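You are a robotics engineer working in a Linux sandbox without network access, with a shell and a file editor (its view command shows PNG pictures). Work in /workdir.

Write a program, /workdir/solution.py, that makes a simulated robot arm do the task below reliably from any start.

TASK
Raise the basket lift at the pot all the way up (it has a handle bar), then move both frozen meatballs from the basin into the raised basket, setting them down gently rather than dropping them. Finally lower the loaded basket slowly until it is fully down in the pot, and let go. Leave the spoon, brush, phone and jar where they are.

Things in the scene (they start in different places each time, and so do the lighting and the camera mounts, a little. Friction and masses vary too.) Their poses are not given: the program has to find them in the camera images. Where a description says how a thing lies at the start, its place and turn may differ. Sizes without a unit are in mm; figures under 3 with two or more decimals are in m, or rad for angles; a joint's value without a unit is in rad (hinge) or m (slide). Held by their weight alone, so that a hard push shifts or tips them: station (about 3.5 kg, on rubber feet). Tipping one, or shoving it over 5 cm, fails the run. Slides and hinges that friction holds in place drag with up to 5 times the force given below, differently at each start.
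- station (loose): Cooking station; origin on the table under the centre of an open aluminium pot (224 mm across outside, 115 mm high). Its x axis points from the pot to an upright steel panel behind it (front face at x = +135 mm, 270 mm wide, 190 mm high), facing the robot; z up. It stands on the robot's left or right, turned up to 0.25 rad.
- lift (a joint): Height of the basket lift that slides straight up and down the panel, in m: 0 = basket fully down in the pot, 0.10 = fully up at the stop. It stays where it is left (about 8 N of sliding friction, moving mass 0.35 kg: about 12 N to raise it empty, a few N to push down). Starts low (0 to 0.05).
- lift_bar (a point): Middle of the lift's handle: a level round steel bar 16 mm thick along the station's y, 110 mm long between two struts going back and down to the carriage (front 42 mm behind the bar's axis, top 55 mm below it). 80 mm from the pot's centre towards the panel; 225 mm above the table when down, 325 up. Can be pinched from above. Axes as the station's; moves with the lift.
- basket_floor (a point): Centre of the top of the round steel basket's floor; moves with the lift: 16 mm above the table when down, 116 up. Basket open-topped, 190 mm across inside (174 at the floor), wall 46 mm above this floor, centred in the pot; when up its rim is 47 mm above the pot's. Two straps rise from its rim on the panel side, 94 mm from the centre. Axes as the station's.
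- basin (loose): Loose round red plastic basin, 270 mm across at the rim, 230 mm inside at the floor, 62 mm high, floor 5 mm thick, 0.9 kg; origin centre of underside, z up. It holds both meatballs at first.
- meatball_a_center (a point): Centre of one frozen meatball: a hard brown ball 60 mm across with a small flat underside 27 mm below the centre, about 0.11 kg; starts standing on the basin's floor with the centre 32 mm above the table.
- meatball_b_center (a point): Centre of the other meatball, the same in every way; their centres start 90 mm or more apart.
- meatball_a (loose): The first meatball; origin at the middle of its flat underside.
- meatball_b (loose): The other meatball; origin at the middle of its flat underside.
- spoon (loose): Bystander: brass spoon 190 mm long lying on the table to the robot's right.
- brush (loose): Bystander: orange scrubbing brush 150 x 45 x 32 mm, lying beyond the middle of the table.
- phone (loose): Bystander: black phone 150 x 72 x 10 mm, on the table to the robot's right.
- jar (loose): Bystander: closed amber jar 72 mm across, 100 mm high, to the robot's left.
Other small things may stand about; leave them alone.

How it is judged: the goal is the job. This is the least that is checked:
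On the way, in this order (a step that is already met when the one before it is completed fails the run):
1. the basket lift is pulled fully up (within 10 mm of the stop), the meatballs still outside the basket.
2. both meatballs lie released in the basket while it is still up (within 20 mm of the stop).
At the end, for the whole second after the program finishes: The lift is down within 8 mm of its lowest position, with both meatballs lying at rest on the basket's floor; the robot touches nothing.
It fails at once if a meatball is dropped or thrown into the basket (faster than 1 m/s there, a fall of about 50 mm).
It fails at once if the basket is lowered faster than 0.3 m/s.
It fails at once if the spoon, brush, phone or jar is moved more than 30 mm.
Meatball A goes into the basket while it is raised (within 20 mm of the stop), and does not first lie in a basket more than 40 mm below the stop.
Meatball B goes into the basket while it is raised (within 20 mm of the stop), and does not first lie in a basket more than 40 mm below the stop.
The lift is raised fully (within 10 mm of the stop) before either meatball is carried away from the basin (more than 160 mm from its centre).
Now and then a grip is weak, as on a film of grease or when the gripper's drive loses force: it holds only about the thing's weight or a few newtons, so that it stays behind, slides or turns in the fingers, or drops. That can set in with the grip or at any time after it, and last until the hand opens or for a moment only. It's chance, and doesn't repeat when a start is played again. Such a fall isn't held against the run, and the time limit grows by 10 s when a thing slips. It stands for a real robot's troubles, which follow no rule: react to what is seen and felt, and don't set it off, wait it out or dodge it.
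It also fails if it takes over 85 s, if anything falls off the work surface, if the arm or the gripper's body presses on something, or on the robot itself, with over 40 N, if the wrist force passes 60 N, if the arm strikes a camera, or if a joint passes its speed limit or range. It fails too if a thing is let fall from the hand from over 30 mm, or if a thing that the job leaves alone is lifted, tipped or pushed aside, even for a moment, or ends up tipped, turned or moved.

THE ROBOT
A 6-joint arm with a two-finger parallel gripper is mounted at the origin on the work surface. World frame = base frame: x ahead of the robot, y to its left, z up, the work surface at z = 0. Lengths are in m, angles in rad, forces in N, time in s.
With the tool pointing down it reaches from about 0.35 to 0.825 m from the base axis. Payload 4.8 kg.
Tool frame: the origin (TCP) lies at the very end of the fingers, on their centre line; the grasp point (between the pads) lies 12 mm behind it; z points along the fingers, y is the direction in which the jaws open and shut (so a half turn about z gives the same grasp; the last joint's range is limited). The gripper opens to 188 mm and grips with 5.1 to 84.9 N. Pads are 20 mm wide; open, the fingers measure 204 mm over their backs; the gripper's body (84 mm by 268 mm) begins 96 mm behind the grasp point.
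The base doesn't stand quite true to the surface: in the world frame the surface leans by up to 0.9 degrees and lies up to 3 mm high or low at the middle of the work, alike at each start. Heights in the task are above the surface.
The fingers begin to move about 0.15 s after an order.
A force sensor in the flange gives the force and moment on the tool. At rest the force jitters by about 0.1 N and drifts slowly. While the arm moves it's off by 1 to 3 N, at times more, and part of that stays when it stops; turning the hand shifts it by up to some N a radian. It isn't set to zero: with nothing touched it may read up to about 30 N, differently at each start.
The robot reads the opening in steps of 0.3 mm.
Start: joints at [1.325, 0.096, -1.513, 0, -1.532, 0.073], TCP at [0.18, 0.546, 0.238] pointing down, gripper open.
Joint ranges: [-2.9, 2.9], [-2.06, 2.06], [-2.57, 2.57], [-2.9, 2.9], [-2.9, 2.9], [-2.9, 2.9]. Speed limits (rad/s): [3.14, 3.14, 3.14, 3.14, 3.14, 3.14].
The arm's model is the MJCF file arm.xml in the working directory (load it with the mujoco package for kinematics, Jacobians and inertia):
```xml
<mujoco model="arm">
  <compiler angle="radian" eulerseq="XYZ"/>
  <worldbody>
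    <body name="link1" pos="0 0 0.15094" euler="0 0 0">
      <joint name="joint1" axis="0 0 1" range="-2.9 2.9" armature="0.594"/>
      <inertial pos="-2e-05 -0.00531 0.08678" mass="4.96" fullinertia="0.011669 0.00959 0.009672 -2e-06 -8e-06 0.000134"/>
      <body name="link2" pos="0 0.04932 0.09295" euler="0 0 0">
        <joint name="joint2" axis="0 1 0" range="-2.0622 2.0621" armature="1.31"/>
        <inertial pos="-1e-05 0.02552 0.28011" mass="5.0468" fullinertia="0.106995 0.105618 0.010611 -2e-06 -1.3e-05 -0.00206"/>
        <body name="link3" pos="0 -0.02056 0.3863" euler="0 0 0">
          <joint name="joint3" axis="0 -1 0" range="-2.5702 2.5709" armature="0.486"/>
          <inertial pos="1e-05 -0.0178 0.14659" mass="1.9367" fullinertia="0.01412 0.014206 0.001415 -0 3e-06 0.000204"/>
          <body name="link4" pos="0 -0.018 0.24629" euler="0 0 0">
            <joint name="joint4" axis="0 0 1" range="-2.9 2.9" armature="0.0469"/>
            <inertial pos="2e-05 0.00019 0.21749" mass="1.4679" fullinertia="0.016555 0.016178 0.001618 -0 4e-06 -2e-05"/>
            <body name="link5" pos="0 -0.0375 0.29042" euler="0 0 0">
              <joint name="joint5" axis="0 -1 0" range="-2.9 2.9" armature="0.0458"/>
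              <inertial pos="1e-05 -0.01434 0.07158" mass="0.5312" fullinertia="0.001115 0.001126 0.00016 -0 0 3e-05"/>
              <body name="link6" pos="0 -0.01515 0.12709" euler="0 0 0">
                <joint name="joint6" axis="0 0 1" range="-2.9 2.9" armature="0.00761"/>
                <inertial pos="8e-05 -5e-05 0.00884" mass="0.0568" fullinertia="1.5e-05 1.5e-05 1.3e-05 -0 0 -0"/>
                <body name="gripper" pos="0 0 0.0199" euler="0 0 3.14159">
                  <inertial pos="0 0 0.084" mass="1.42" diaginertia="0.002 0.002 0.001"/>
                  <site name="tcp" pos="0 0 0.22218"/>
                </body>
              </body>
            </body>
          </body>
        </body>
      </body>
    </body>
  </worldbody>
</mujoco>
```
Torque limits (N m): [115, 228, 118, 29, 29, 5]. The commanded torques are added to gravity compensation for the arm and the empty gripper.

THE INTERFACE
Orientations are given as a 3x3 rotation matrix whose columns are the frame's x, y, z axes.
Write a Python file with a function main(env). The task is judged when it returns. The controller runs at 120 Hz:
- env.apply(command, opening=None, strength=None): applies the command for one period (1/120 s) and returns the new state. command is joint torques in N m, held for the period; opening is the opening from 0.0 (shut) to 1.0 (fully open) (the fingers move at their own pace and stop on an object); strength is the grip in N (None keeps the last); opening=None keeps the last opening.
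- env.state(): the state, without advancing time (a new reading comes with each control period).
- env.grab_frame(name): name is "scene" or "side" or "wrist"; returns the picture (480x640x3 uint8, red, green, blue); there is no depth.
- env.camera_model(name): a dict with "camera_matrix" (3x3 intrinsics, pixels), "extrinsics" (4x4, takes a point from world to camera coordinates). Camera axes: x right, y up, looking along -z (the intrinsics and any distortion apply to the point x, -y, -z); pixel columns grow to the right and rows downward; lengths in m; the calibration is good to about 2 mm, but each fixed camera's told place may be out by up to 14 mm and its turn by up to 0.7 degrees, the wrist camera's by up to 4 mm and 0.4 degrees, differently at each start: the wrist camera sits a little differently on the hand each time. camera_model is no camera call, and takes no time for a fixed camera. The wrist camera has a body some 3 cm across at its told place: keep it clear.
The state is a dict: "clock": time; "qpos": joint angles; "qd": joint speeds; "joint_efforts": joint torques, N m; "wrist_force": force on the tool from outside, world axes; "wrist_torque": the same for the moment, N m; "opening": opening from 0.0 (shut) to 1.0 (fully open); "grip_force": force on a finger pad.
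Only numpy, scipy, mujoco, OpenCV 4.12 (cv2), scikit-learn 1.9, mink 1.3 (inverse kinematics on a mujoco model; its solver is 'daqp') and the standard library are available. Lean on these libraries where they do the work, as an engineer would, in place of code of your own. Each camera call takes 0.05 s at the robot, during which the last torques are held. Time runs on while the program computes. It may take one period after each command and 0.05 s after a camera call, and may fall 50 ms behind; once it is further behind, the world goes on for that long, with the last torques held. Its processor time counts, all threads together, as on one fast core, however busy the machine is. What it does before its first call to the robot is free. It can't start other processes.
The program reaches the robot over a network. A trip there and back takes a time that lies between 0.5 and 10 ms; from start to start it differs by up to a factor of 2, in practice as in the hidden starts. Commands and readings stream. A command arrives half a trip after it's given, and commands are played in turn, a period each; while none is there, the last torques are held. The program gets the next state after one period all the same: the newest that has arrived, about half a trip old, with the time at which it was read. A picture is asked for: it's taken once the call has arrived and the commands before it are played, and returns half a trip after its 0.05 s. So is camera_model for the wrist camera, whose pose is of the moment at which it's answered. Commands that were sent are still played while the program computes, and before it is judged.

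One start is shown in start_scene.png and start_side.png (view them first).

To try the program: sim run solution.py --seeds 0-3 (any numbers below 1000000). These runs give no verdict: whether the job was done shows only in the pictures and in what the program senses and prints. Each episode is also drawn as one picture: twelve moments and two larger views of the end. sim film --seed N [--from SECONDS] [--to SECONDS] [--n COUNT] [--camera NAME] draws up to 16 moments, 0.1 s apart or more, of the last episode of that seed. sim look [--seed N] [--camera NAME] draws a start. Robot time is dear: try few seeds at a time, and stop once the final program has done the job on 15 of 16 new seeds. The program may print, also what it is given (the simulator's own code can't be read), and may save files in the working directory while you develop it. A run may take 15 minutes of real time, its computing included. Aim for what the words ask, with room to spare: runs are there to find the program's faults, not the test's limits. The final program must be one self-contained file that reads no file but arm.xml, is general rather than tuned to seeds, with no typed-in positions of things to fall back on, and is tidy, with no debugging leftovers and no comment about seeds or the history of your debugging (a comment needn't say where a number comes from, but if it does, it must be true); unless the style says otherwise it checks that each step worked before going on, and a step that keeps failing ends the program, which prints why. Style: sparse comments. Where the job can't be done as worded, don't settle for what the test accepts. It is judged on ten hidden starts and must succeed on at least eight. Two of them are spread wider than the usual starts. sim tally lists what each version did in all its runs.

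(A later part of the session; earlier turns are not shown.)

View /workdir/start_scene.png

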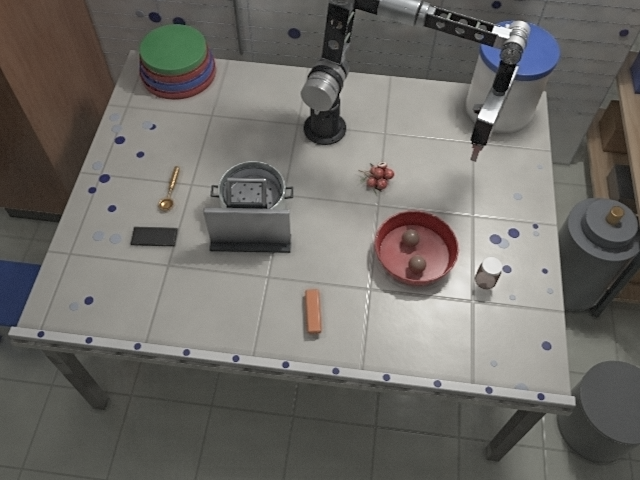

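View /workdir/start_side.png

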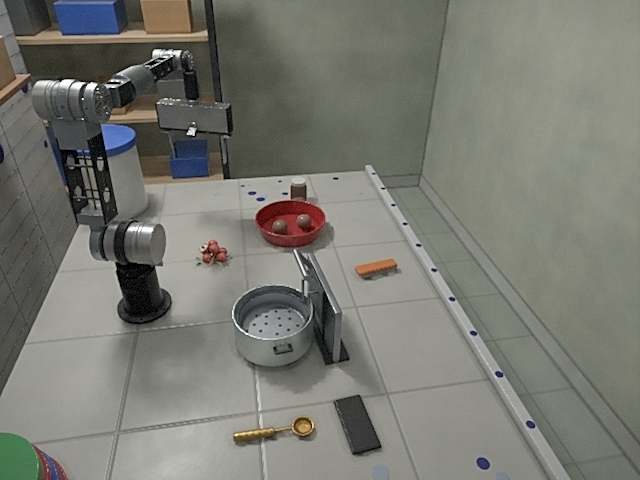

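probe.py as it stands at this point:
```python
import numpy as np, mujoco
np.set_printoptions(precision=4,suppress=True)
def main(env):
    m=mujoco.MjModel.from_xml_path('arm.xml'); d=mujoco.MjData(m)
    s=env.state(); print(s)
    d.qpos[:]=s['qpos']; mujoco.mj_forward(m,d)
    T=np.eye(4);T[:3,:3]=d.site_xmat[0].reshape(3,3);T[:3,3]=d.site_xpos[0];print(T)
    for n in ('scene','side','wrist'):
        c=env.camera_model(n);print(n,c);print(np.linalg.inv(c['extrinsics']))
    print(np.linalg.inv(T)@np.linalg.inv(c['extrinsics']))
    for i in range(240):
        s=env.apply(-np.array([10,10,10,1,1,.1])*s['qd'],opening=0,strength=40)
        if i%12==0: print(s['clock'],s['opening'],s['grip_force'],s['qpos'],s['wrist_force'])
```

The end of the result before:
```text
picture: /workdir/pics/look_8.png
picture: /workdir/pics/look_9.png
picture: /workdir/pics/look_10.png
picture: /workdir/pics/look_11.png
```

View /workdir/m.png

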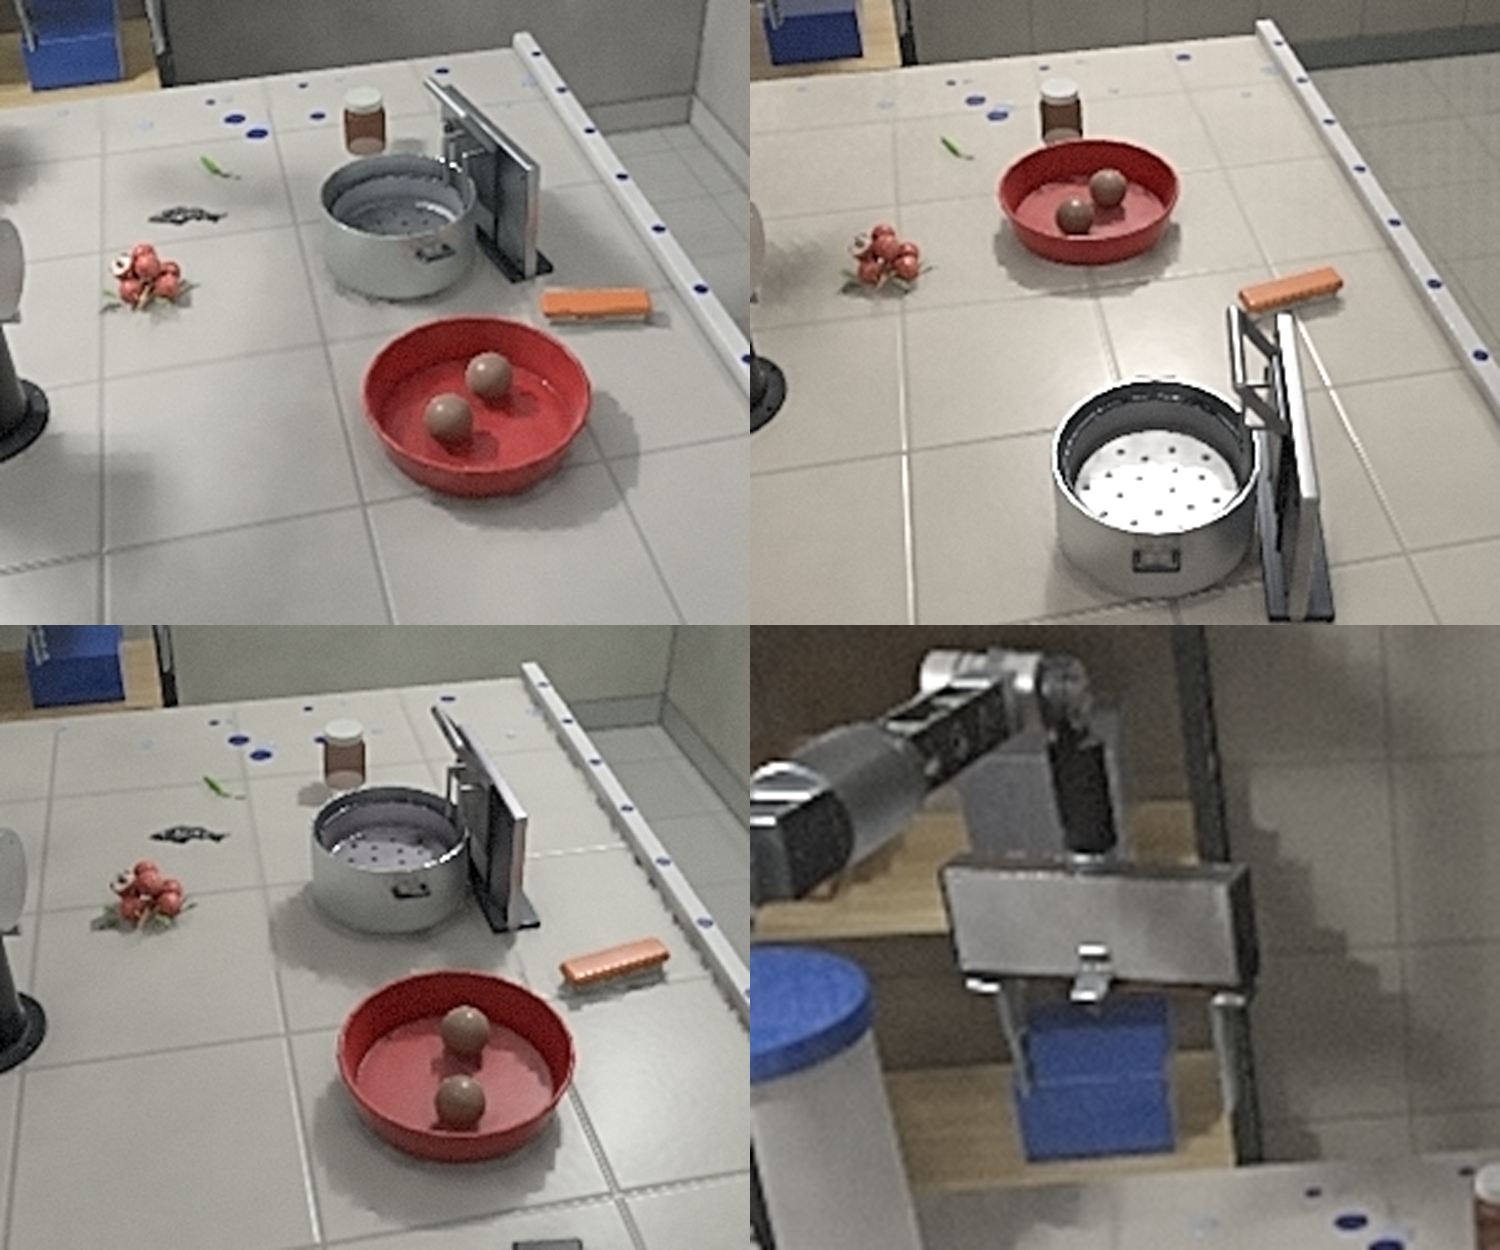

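```bash
cd /workdir; cat > base.py <<'E'
import cv2
import mujoco
import numpy as np
from scipy.interpolate import CubicSpline
from scipy.optimize import least_squares
from scipy.spatial.transform import Rotation

cv2.setNumThreads(1)

DT = 1 / 120
UP = np.array([0.0, 0.0, 1.0])
MAX_GAP = 0.188


class Failure(Exception):
    pass


def wrap(angle):
    return (angle + np.pi) % (2 * np.pi) - np.pi


def rot_z(yaw):
    c, s = np.cos(yaw), np.sin(yaw)
    return np.array([[c, -s, 0], [s, c, 0], [0, 0, 1.0]])


def pointing_down(yaw):
    return rot_z(yaw) @ np.diag([1.0, -1.0, -1.0])


class View:
    def __init__(self, image, model):
        self.image = image
        self.K = np.array(model["camera_matrix"], float)
        E = np.diag([1.0, -1.0, -1.0]) @ np.array(model["extrinsics"], float)[:3]
        self.R = E[:, :3]
        self.origin = -self.R.T @ E[:, 3]

    def project(self, points):
        p = (points - self.origin) @ (self.K @ self.R).T
        return p[..., :2] / np.maximum(p[..., 2:], 1e-6)

    def rays(self, pixels):
        d = np.concatenate([pixels, np.ones_like(pixels[..., :1])], -1) @ np.linalg.inv(self.K @ self.R).T
        return d / np.linalg.norm(d, axis=-1, keepdims=True)

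    def on_plane(self, pixels, z):
        d = self.rays(np.asarray(pixels, float))
        return self.origin + d * (z - self.origin[2]) / d[..., 2:]

    def top_down(self, image, z, corner, shape, cell):
        """Resamples an image onto a level plane: columns along x, rows along y."""
        H = self.K @ self.R @ np.column_stack([[cell, 0, 0], [0, cell, 0], np.r_[corner, z] - self.origin])
        return cv2.warpPerspective(image, H, shape, flags=cv2.INTER_LINEAR | cv2.WARP_INVERSE_MAP,
                                   borderMode=cv2.BORDER_REPLICATE)


MAP_CORNER, MAP_SHAPE, MAP_CELL = np.array([0.1, -0.75]), (225, 375), 0.004


def ring_score(view, image, z, radius):
    flat = cv2.GaussianBlur(view.top_down(image, z, MAP_CORNER, MAP_SHAPE, MAP_CELL), (0, 0), 0.7)
    g = cv2.Sobel(flat, cv2.CV_32F, 1, 0) + 1j * cv2.Sobel(flat, cv2.CV_32F, 0, 1)
    g = g * g / (np.abs(g) ** 2 + 40.0 ** 2)
    n = int(radius / MAP_CELL) + 4
    y, x = np.mgrid[-n:n + 1, -n:n + 1]
    ring = np.exp(-0.5 * (np.hypot(x, y) - radius / MAP_CELL) ** 2)
    ring = ring / ring.sum() * np.exp(2j * np.arctan2(y, x))
    return cv2.filter2D(g.real.copy(), -1, ring.real) + cv2.filter2D(g.imag.copy(), -1, ring.imag)


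def map_peak(score):
    row, col = np.unravel_index(np.argmax(score), score.shape)
    return MAP_CORNER + MAP_CELL * np.array([col, row]), score[row, col]


def gray(view):
    return cv2.cvtColor(view.image, cv2.COLOR_RGB2GRAY).astype(np.float32)


def redness(view):
    rgb = view.image.astype(np.float32)
    return (rgb[..., 0] - rgb[..., 1]) / (rgb[..., 0] + rgb[..., 1] + 10)


def find_ring(views, channel, z, radius):
    slack = cv2.getStructuringElement(cv2.MORPH_ELLIPSE, (13, 13))
    scores = [ring_score(v, channel(v), z, radius) for v in views]
    return map_peak(cv2.GaussianBlur(np.mean([cv2.dilate(s, slack) for s in scores], 0), (0, 0), 3))


class Arm:
    def __init__(self, env):
        self.env = env
        self.model = mujoco.MjModel.from_xml_path("arm.xml")
        self.data = mujoco.MjData(self.model)
        self.state = env.state()
        self.q = np.array(self.state["qpos"])
        self.integral = np.zeros(6)
        self.opening, self.strength = 1.0, 40.0
        self.log = []

    def fk(self, q):
        self.data.qpos[:] = q
        mujoco.mj_kinematics(self.model, self.data)
        return self.data.site_xpos[0].copy(), self.data.site_xmat[0].reshape(3, 3).copy()

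    def jacobian(self):
        J = np.zeros((6, 6))
        mujoco.mj_comPos(self.model, self.data)
        mujoco.mj_jacSite(self.model, self.data, J[:3], J[3:], 0)
        return J

    def ik(self, pos, R, q):
        q = q.copy()
        for _ in range(60):
            p0, R0 = self.fk(q)
            error = np.r_[pos - p0, cv2.Rodrigues(R @ R0.T)[0].ravel()]
            if np.abs(error).max() < 1e-5:
                return q
            J = self.jacobian()
            dq = J.T @ np.linalg.solve(J @ J.T + 1e-6 * np.eye(6), error)
            q += dq * min(1, 0.4 / np.abs(dq).max())
        raise Failure(f"{np.round(pos, 3)} is out of reach")

    def step(self, q=None, qd=np.zeros(6), qdd=np.zeros(6)):
        if q is not None:
            self.q = q
        s, d = self.state, self.data
        error = self.q - qd * 0.012 - s["qpos"]
        d.qpos[:], d.qvel[:] = s["qpos"], qd
        self.model.opt.gravity[:] = 0
        mujoco.mj_forward(self.model, d)
        M = np.zeros((6, 6))
        for i in range(6):
            mujoco.mj_mulM(self.model, d, M[i], np.eye(6)[i])
        spring = 400 * M @ error
        self.integral = np.clip(self.integral + 5 * DT * spring, -LIM*.3, LIM*.3)
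        tau = spring + self.integral + M @ (qdd + 30 * (qd - s["qd"])) + d.qfrc_bias
        self.state = self.env.apply(np.clip(tau, -LIM, LIM), opening=self.opening, strength=self.strength)
        s = self.state
        self.log.append(np.r_[s['clock'], self.q, s['qpos'], qd, s['qd'], tau, s['wrist_force'], s['opening'], s['grip_force'], M@qdd+d.qfrc_bias])

    def hold(self, t):
        for _ in range(int(t / DT)):
            self.step()

    def movej(self, q1, T):
        q0 = self.q.copy(); D = q1 - q0
        for u in np.arange(1, int(T / DT) + 1) / int(T / DT):
            self.step(q0 + D * (10*u**3 - 15*u**4 + 6*u**5), D * 30*u*u*(1-u)**2 / T, D * (60*u - 180*u*u + 120*u**3) / T**2)

LIM = np.array([115, 228, 118, 29, 29, 5.])
E
cat > t0.py <<'E'
from base import *
import time
sc={'camera_matrix':[[657.3093,0,322.9468],[0,657.3093,226.6761],[0,0,1]],'extrinsics':[[-0.0778,0.997,0.0047,-0.0224],[-0.8391,-0.068,0.5397,0.4013],[0.5384,0.038,0.8418,-2.4502]]}
si={'camera_matrix':[[460.7417,0,316.8884],[0,460.7417,239.03],[0,0,1]],'extrinsics':[[0.9747,-0.2212,-0.0317,-0.5467],[0.1525,0.555,0.8177,-0.2438],[-0.1633,-0.8019,0.5747,-1.4388]]}
for k in range(4):
    V=[View(cv2.imread(f'pics/look_{k+1}.png')[...,::-1].copy(),sc),View(cv2.imread(f'pics/look_{k+8}.png')[...,::-1].copy(),si)]
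    t=time.time()
    print(find_ring(V,gray,.115,.110),time.time()-t,[find_ring([v],gray,.115,.110) for v in V]); print('   ',find_ring(V,lambda v:200*redness(v),.062,.135))
E
python t0.py
```

```text
(array([0.588, 0.206]), np.float32(0.5384607)) 0.02748274803161621 [(array([0.596, 0.222]), np.float32(0.6748979)), (array([0.58, 0.19]), np.float32(0.48670384))]
    (array([ 0.604, -0.154]), np.float32(0.73101705))
(array([ 0.492, -0.286]), np.float32(0.5828163)) 0.020391464233398438 [(array([ 0.496, -0.262]), np.float32(0.53726)), (array([ 0.488, -0.298]), np.float32(0.70358104))]
    (array([0.512, 0.314]), np.float32(0.7682041))
(array([0.56 , 0.182]), np.float32(0.4399153)) 0.019962549209594727 [(array([0.56 , 0.226]), np.float32(0.53297716)), (array([ 0.524, -0.33 ]), np.float32(0.5433723))]
    (array([ 0.556, -0.194]), np.float32(0.65859824))
(array([ 0.492, -0.222]), np.float32(0.564346)) 0.019501447677612305 [(array([ 0.5  , -0.226]), np.float32(0.55191463)), (array([ 0.484, -0.222]), np.float32(0.58541304))]
    (array([0.48, 0.25]), np.float32(0.6264739))
```

```bash
cd /workdir; cat base.py > probe.py; cat >> probe.py <<'E'
import pickle
def main(env):
    a=Arm(env); out=[]
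    def look(n):
        im=env.grab_frame(n); m=env.camera_model(n); out.append((n,im,m,a.fk(a.state['qpos']))); return View(im,m)
    V=[look('scene'),look('side')]
    pot,s=find_ring(V,gray,.115,.110); bas,s2=find_ring(V,lambda v:200*redness(v),.062,.135); print(pot,s,bas,s2)
    def go(p,yaw,T):
        az=np.arctan2(p[1],p[0]); q6=np.clip(wrap(az-yaw),-2.75,2.75)
        a.movej(a.ik(np.array(p),pointing_down(az-q6),np.array([az,.1,-1.5,0,-1.5,q6])),T); a.hold(.5); look('wrist')
    go([.18,.546,.38],1.25,.8)
    go([*pot,.38],0,1.8)
    a.opening=.3
    sg=-np.sign(pot[1])
    go([pot[0]+.06,pot[1],.36],sg*np.pi/2,1.3)
    go([pot[0]-.0,pot[1],.36],np.pi,1.3); look('side'); look('scene')
    a.opening=.5
    go([*bas,.36],sg*np.pi/2,1.8)
    go([*bas,.17],sg*np.pi/2,1.0); look('side')
    pickle.dump((out,np.array(a.log),pot,bas),open('data/p_%d_%d.pkl'%(pot[0]*1e3,pot[1]*1e3),'wb'))
E
sim run probe.py --seeds 1-3; ls data
```

```text
seed 1: stopped at 6.10 s: joint 6 passed its speed limit (6.1 s, 0.06 s of it while the program computed)
  peaks (forces smoothed over 0.04 s; joint_speed as a share of its limit): {'wrist_N': 5.79, 'joint_speed': 1.14}
  printed:
    [0.588 0.206] 0.543158 [ 0.604 -0.154] 0.73106384
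seed 2: stopped at 6.08 s: joint 6 passed its speed limit (6.08 s, 0.05 s of it while the program computed)
  peaks (forces smoothed over 0.04 s; joint_speed as a share of its limit): {'wrist_N': 5.76, 'joint_speed': 1.11}
  printed:
    [ 0.508 -0.286] 0.6144127 [0.524 0.306] 0.7872543
seed 3: stopped at 6.09 s: joint 6 passed its speed limit (6.09 s, 0.05 s of it while the program computed)
  peaks (forces smoothed over 0.04 s; joint_speed as a share of its limit): {'wrist_N': 5.8, 'joint_speed': 1.13}
  printed:
    [0.564 0.178] 0.49967062 [ 0.564 -0.21 ] 0.7910236
seed 1 drawn, picture: /workdir/pics/film_4_1.png
seed 2 drawn, picture: /workdir/pics/film_4_2.png
seed 3 drawn, picture: /workdir/pics/film_4_3.png
3 run
```

```bash
cd /workdir; sed -i 's/sg=-np.sign/sg=np.sign/' probe.py; sim run probe.py --seeds 1-3; ls data; cat > t1.py <<'E'
import pickle,glob,cv2,numpy as np
import matplotlib
E
python t1.py; python -c "
import pickle,glob,cv2,numpy as np
R=[]
for f in sorted(glob.glob('data/p_*')):
    out,log,_,_=pickle.load(open(f,'rb'))
    W=[o[1][...,::-1] for o in out if o[0]=='wrist']
    R.append(np.hstack(W[1:4]))
cv2.imwrite('m.png',np.vstack(R))"
```

View /workdir/m.png

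```text
seed 1: ran (12.87 s)
  peaks (forces smoothed over 0.04 s; joint_speed as a share of its limit): {'wrist_N': 6.04, 'joint_speed': 0.85}
  printed:
    [0.588 0.206] 0.543158 [ 0.604 -0.154] 0.73106384
seed 2: ran (12.87 s)
  peaks (forces smoothed over 0.04 s; joint_speed as a share of its limit): {'wrist_N': 6.05, 'joint_speed': 0.86}
  printed:
    [ 0.508 -0.286] 0.6144127 [0.524 0.306] 0.7872543
seed 3: ran (12.87 s)
  peaks (forces smoothed over 0.04 s; joint_speed as a share of its limit): {'wrist_N': 6.04, 'joint_speed': 0.86}
  printed:
    [0.564 0.178] 0.49967062 [ 0.564 -0.21 ] 0.7910236
seed 1 drawn, picture: /workdir/pics/film_7_1.png
seed 2 drawn, picture: /workdir/pics/film_7_2.png
seed 3 drawn, picture: /workdir/pics/film_7_3.png
3 run
p_508_-286.pkl
p_564_178.pkl
p_588_206.pkl
Traceback (most recent call last):
  File "/workdir/t1.py", line 2, in <module>
    import matplotlib
ModuleNotFoundError: No module named 'matplotlib'
```

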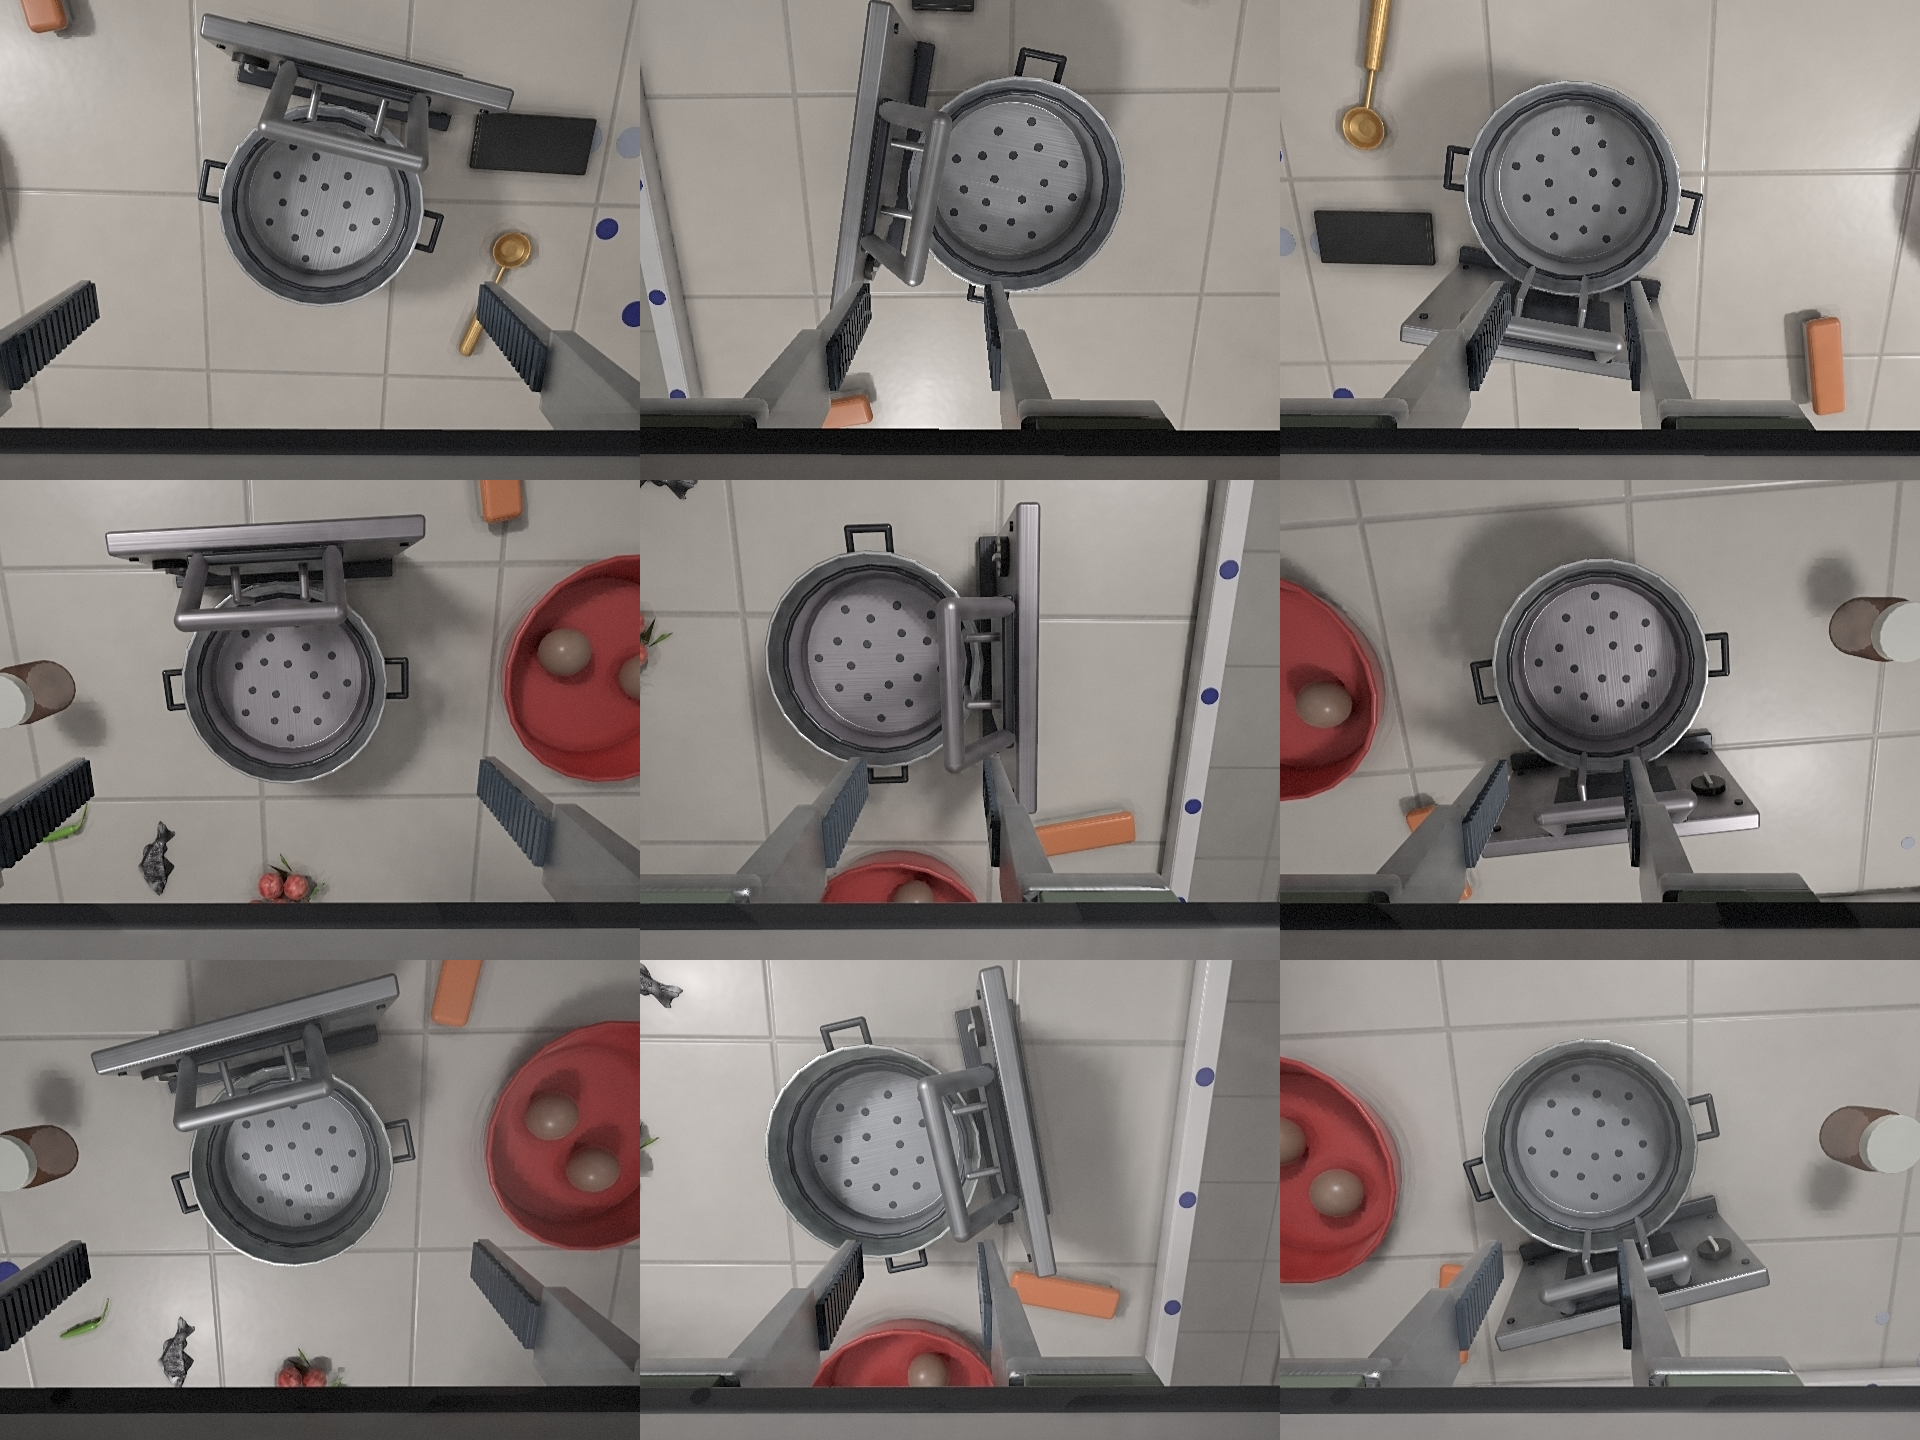

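```bash
cd /workdir; cat > plot.py <<'E'
import cv2,numpy as np
COL=[(0,0,255),(0,160,0),(255,0,0),(0,170,200),(200,0,200),(0,0,0)]
def plot(t,series,fn='p.png',W=1800,H=220):
    rows=[]
    for name,Y in series:
        Y=np.asarray(Y).reshape(len(t),-1); im=np.full((H,W,3),255,np.uint8); lo,hi=Y.min(),Y.max()+1e-9
        X=(t-t[0])/(t[-1]-t[0])*(W-1)
        for s in range(int(t[0])+1,int(t[-1])+1):
            x=int((s-t[0])/(t[-1]-t[0])*(W-1)); cv2.line(im,(x,0),(x,H),(225,225,225)); cv2.putText(im,str(s),(x,H-3),0,.35,(0,0,0))
        f=lambda y:(H-8)-(y-lo)/(hi-lo)*(H-16)
        cv2.line(im,(0,int(f(0))),(W,int(f(0))),(200,200,200))
        for k in range(Y.shape[1]): cv2.polylines(im,[np.c_[X,f(Y[:,k])].astype(np.int32)],False,COL[k%6])
        cv2.putText(im,f'{name} [{lo:.4g},{hi:.4g}]',(5,15),0,.55,(0,0,0)); im[-1]=0; rows.append(im)
    cv2.imwrite(fn,np.vstack(rows))
E
python -c "
import pickle,glob,cv2,numpy as np
from plot import *
from base import *
np.set_printoptions(precision=4,suppress=True)
R=[]
for f in sorted(glob.glob('data/p_*')):
    out,L,_,_=pickle.load(open(f,'rb'))
    W=[o[1][...,::-1] for o in out if o[0]=='wrist']
    v=View(*out[-1][1:3]); c=v.project(out[-1][3][0]+[0,0,.1]).astype(int)
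    R.append(np.hstack(W[4:6]+[cv2.resize(v.image[c[1]-75:c[1]+75,c[0]-100:c[0]+100,::-1],(640,480),interpolation=cv2.INTER_CUBIC)]))
    for n,im,m,(p,Rr) in out:
        if n=='wrist': v=View(im,m); print(Rr.T@(v.origin-p), (v.R@Rr)[2])
cv2.imwrite('m.png',np.vstack(R))
class E:
    def state(s): return {'qpos':np.zeros(6)}
a=Arm(E())
e=np.array([a.fk(l[1:7])[0]-a.fk(l[7:13])[0] for l in L])
plot(L[:,0],[('qerr',L[:,1:7]-L[:,7:13]),('xerr',e),('qd',L[:,19:25]),('tau-ff',(L[:,25:31]-L[:,36:42])[:,:3]),('tau-ff',(L[:,25:31]-L[:,36:42])[:,3:]),('F',L[:,31:34])])
"
```

View /workdir/m.png

View /workdir/p.png

```text
[ 0.0834  0.018  -0.2014] [-0.2624 -0.0015  0.965 ]
[ 0.0834  0.018  -0.2014] [-0.2624 -0.0015  0.965 ]
[ 0.0836  0.017  -0.2014] [-0.2624  0.0018  0.965 ]
[ 0.0836  0.017  -0.2012] [-0.2636  0.0044  0.9646]
[ 0.0834  0.018  -0.2014] [-0.2624 -0.0015  0.965 ]
[ 0.0834  0.018  -0.2014] [-0.2624 -0.0015  0.965 ]
[ 0.0834  0.018  -0.2014] [-0.2624 -0.0015  0.965 ]
[ 0.0834  0.018  -0.2014] [-0.2624 -0.0015  0.965 ]
[ 0.0838  0.0188 -0.2014] [-0.2623 -0.0046  0.965 ]
[ 0.0831  0.019  -0.2014] [-0.2626 -0.0052  0.9649]
[ 0.0834  0.0178 -0.2014] [-0.2624 -0.0007  0.965 ]
[ 0.0834  0.018  -0.2014] [-0.2624 -0.0015  0.965 ]
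[ 0.0834  0.018  -0.2014] [-0.2624 -0.0015  0.965 ]
[ 0.0834  0.018  -0.2014] [-0.2624 -0.0015  0.965 ]
[ 0.0835  0.0189 -0.2015] [-0.2623 -0.0047  0.965 ]
[ 0.0831  0.019  -0.2014] [-0.2623 -0.0047  0.965 ]
[ 0.0835  0.0175 -0.2014] [-0.2624  0.0002  0.965 ]
[ 0.0834  0.018  -0.2014] [-0.2624 -0.0015  0.965 ]
```

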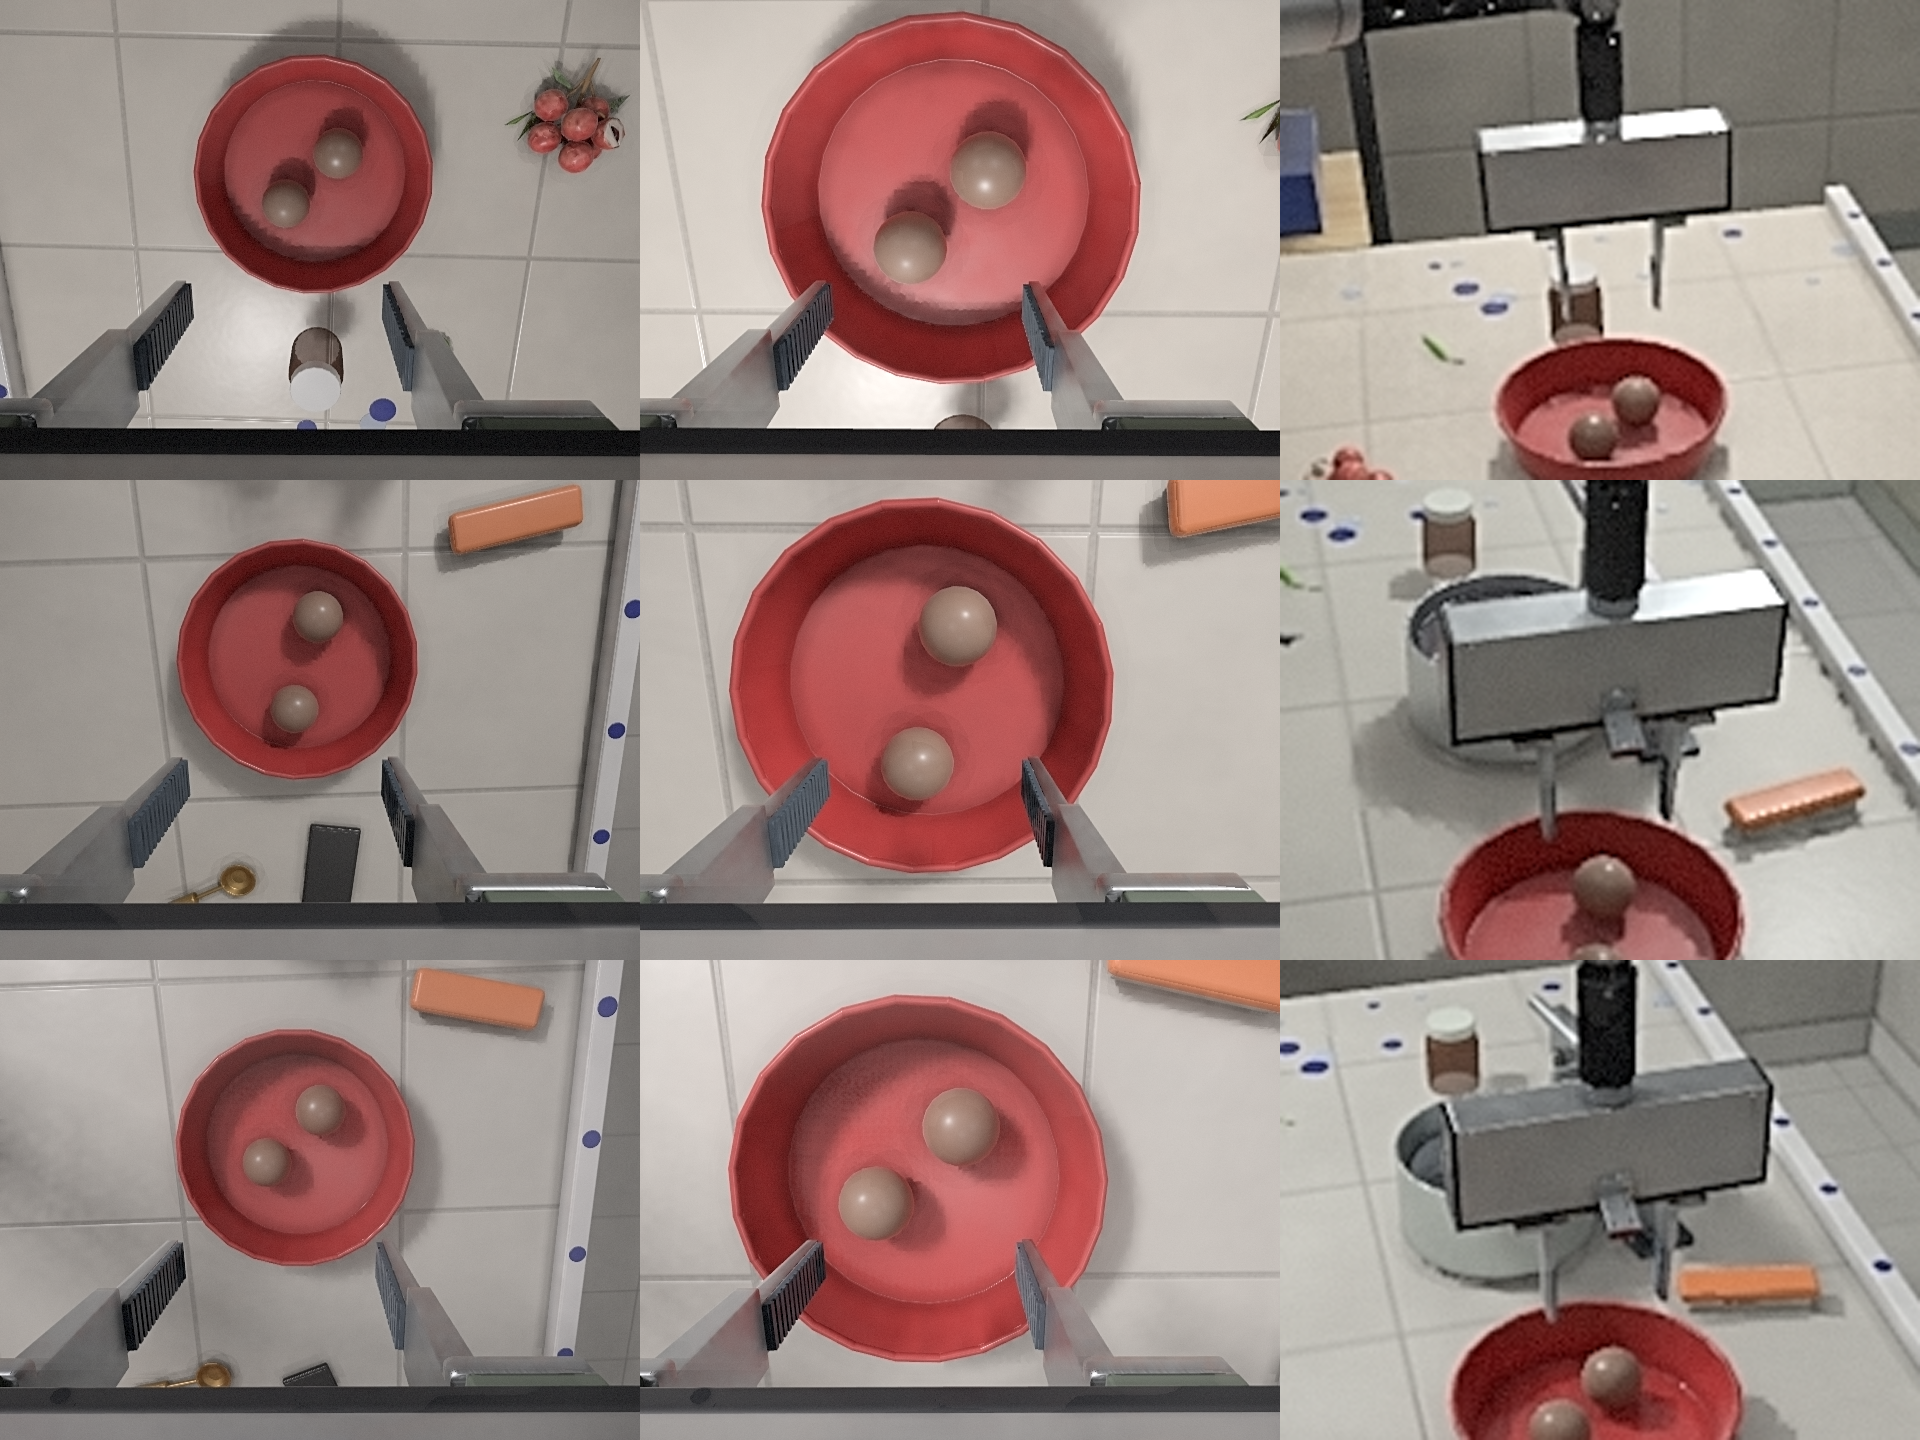

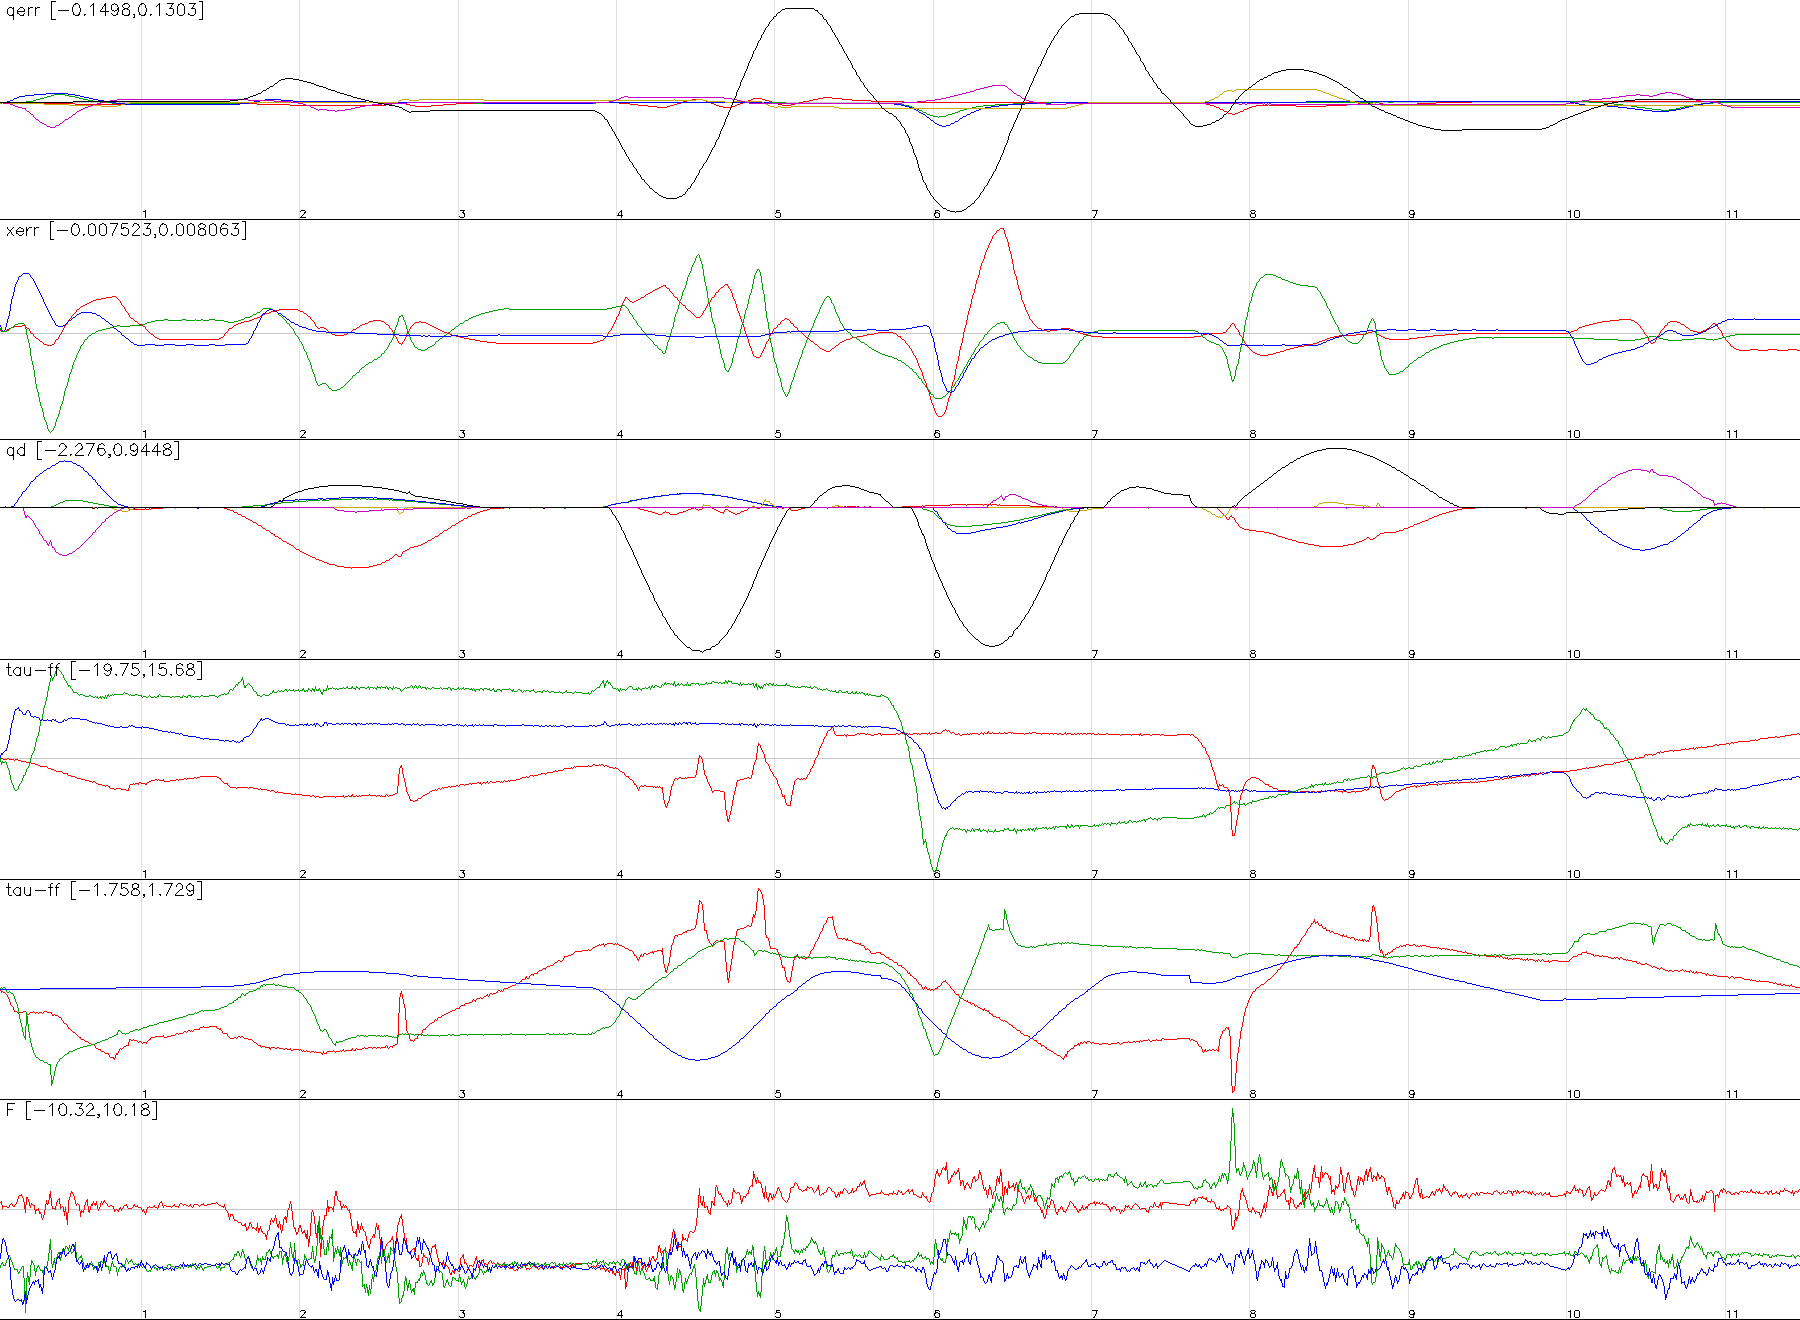

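```bash
cd /workdir; python -c "
import pickle,glob,cv2,numpy as np
from base import *
np.set_printoptions(precision=3,suppress=True)
R=[]
for f in sorted(glob.glob('data/p_*')):
    out,L,_,_=pickle.load(open(f,'rb'))
    for j in range(6):
        v=L[1:,19+j]; t=(L[:,25+j]-L[:,36+j])[:-1]; k=abs(v)>.04
        print(j,np.linalg.lstsq(np.c_[np.sign(v),v,v*0+1][k],t[k])[0],end=' ')
    print()
    row=[]
    for idx,w in ((6,70),(7,50)):
      v=View(*out[idx][1:3]); p,Rr=out[idx][3]; c=v.project(p+[0,0,.12]).astype(int); c=np.maximum(c,w)
      im=cv2.resize(v.image[c[1]-w:c[1]+w,c[0]-w:c[0]+w,::-1],(600,600),interpolation=cv2.INTER_CUBIC)
      P=lambda x:tuple(((v.project(p+Rr@np.array(x))-c+w+.5)*300/w).astype(int))
      B=[(.042,.134,-.108),(.042,-.134,-.108),(-.042,-.134,-.108),(-.042,.134,-.108)]
      for i in range(4): cv2.line(im,P(B[i]),P(B[i-1]),(0,255,0))
      for x in ([0,0,0],[.083,.018,-.2],[-.06,0,-.135],[-.08,0,-.135],[0,0,-.25]): cv2.circle(im,P(x),3,(0,0,255))
      row.append(im)
    R.append(np.vstack(row))
cv2.imwrite('m.png',np.hstack(R))
"
```

View /workdir/m.png

```text
0 [ 4.656  2.289 -0.154] 1 [12.507 -1.727 -0.285] 2 [ 5.937  1.302 -0.068] 3 [0.94  0.919 0.015] 4 [ 0.815  0.535 -0.011] 5 [ 0.138  0.472 -0.003] 
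0 [ 4.567  1.645 -0.339] 1 [12.174  0.985 -0.293] 2 [ 5.933  1.285 -0.083] 3 [0.899 0.697 0.04 ] 4 [ 0.81  0.55 -0.  ] 5 [0.139 0.471 0.002] 
0 [ 4.605  1.524 -0.356] 1 [12.477  1.024 -0.354] 2 [ 5.85   1.389 -0.046] 3 [0.943 0.17  0.049] 4 [ 0.794  0.545 -0.   ] 5 [0.139 0.471 0.002]
```

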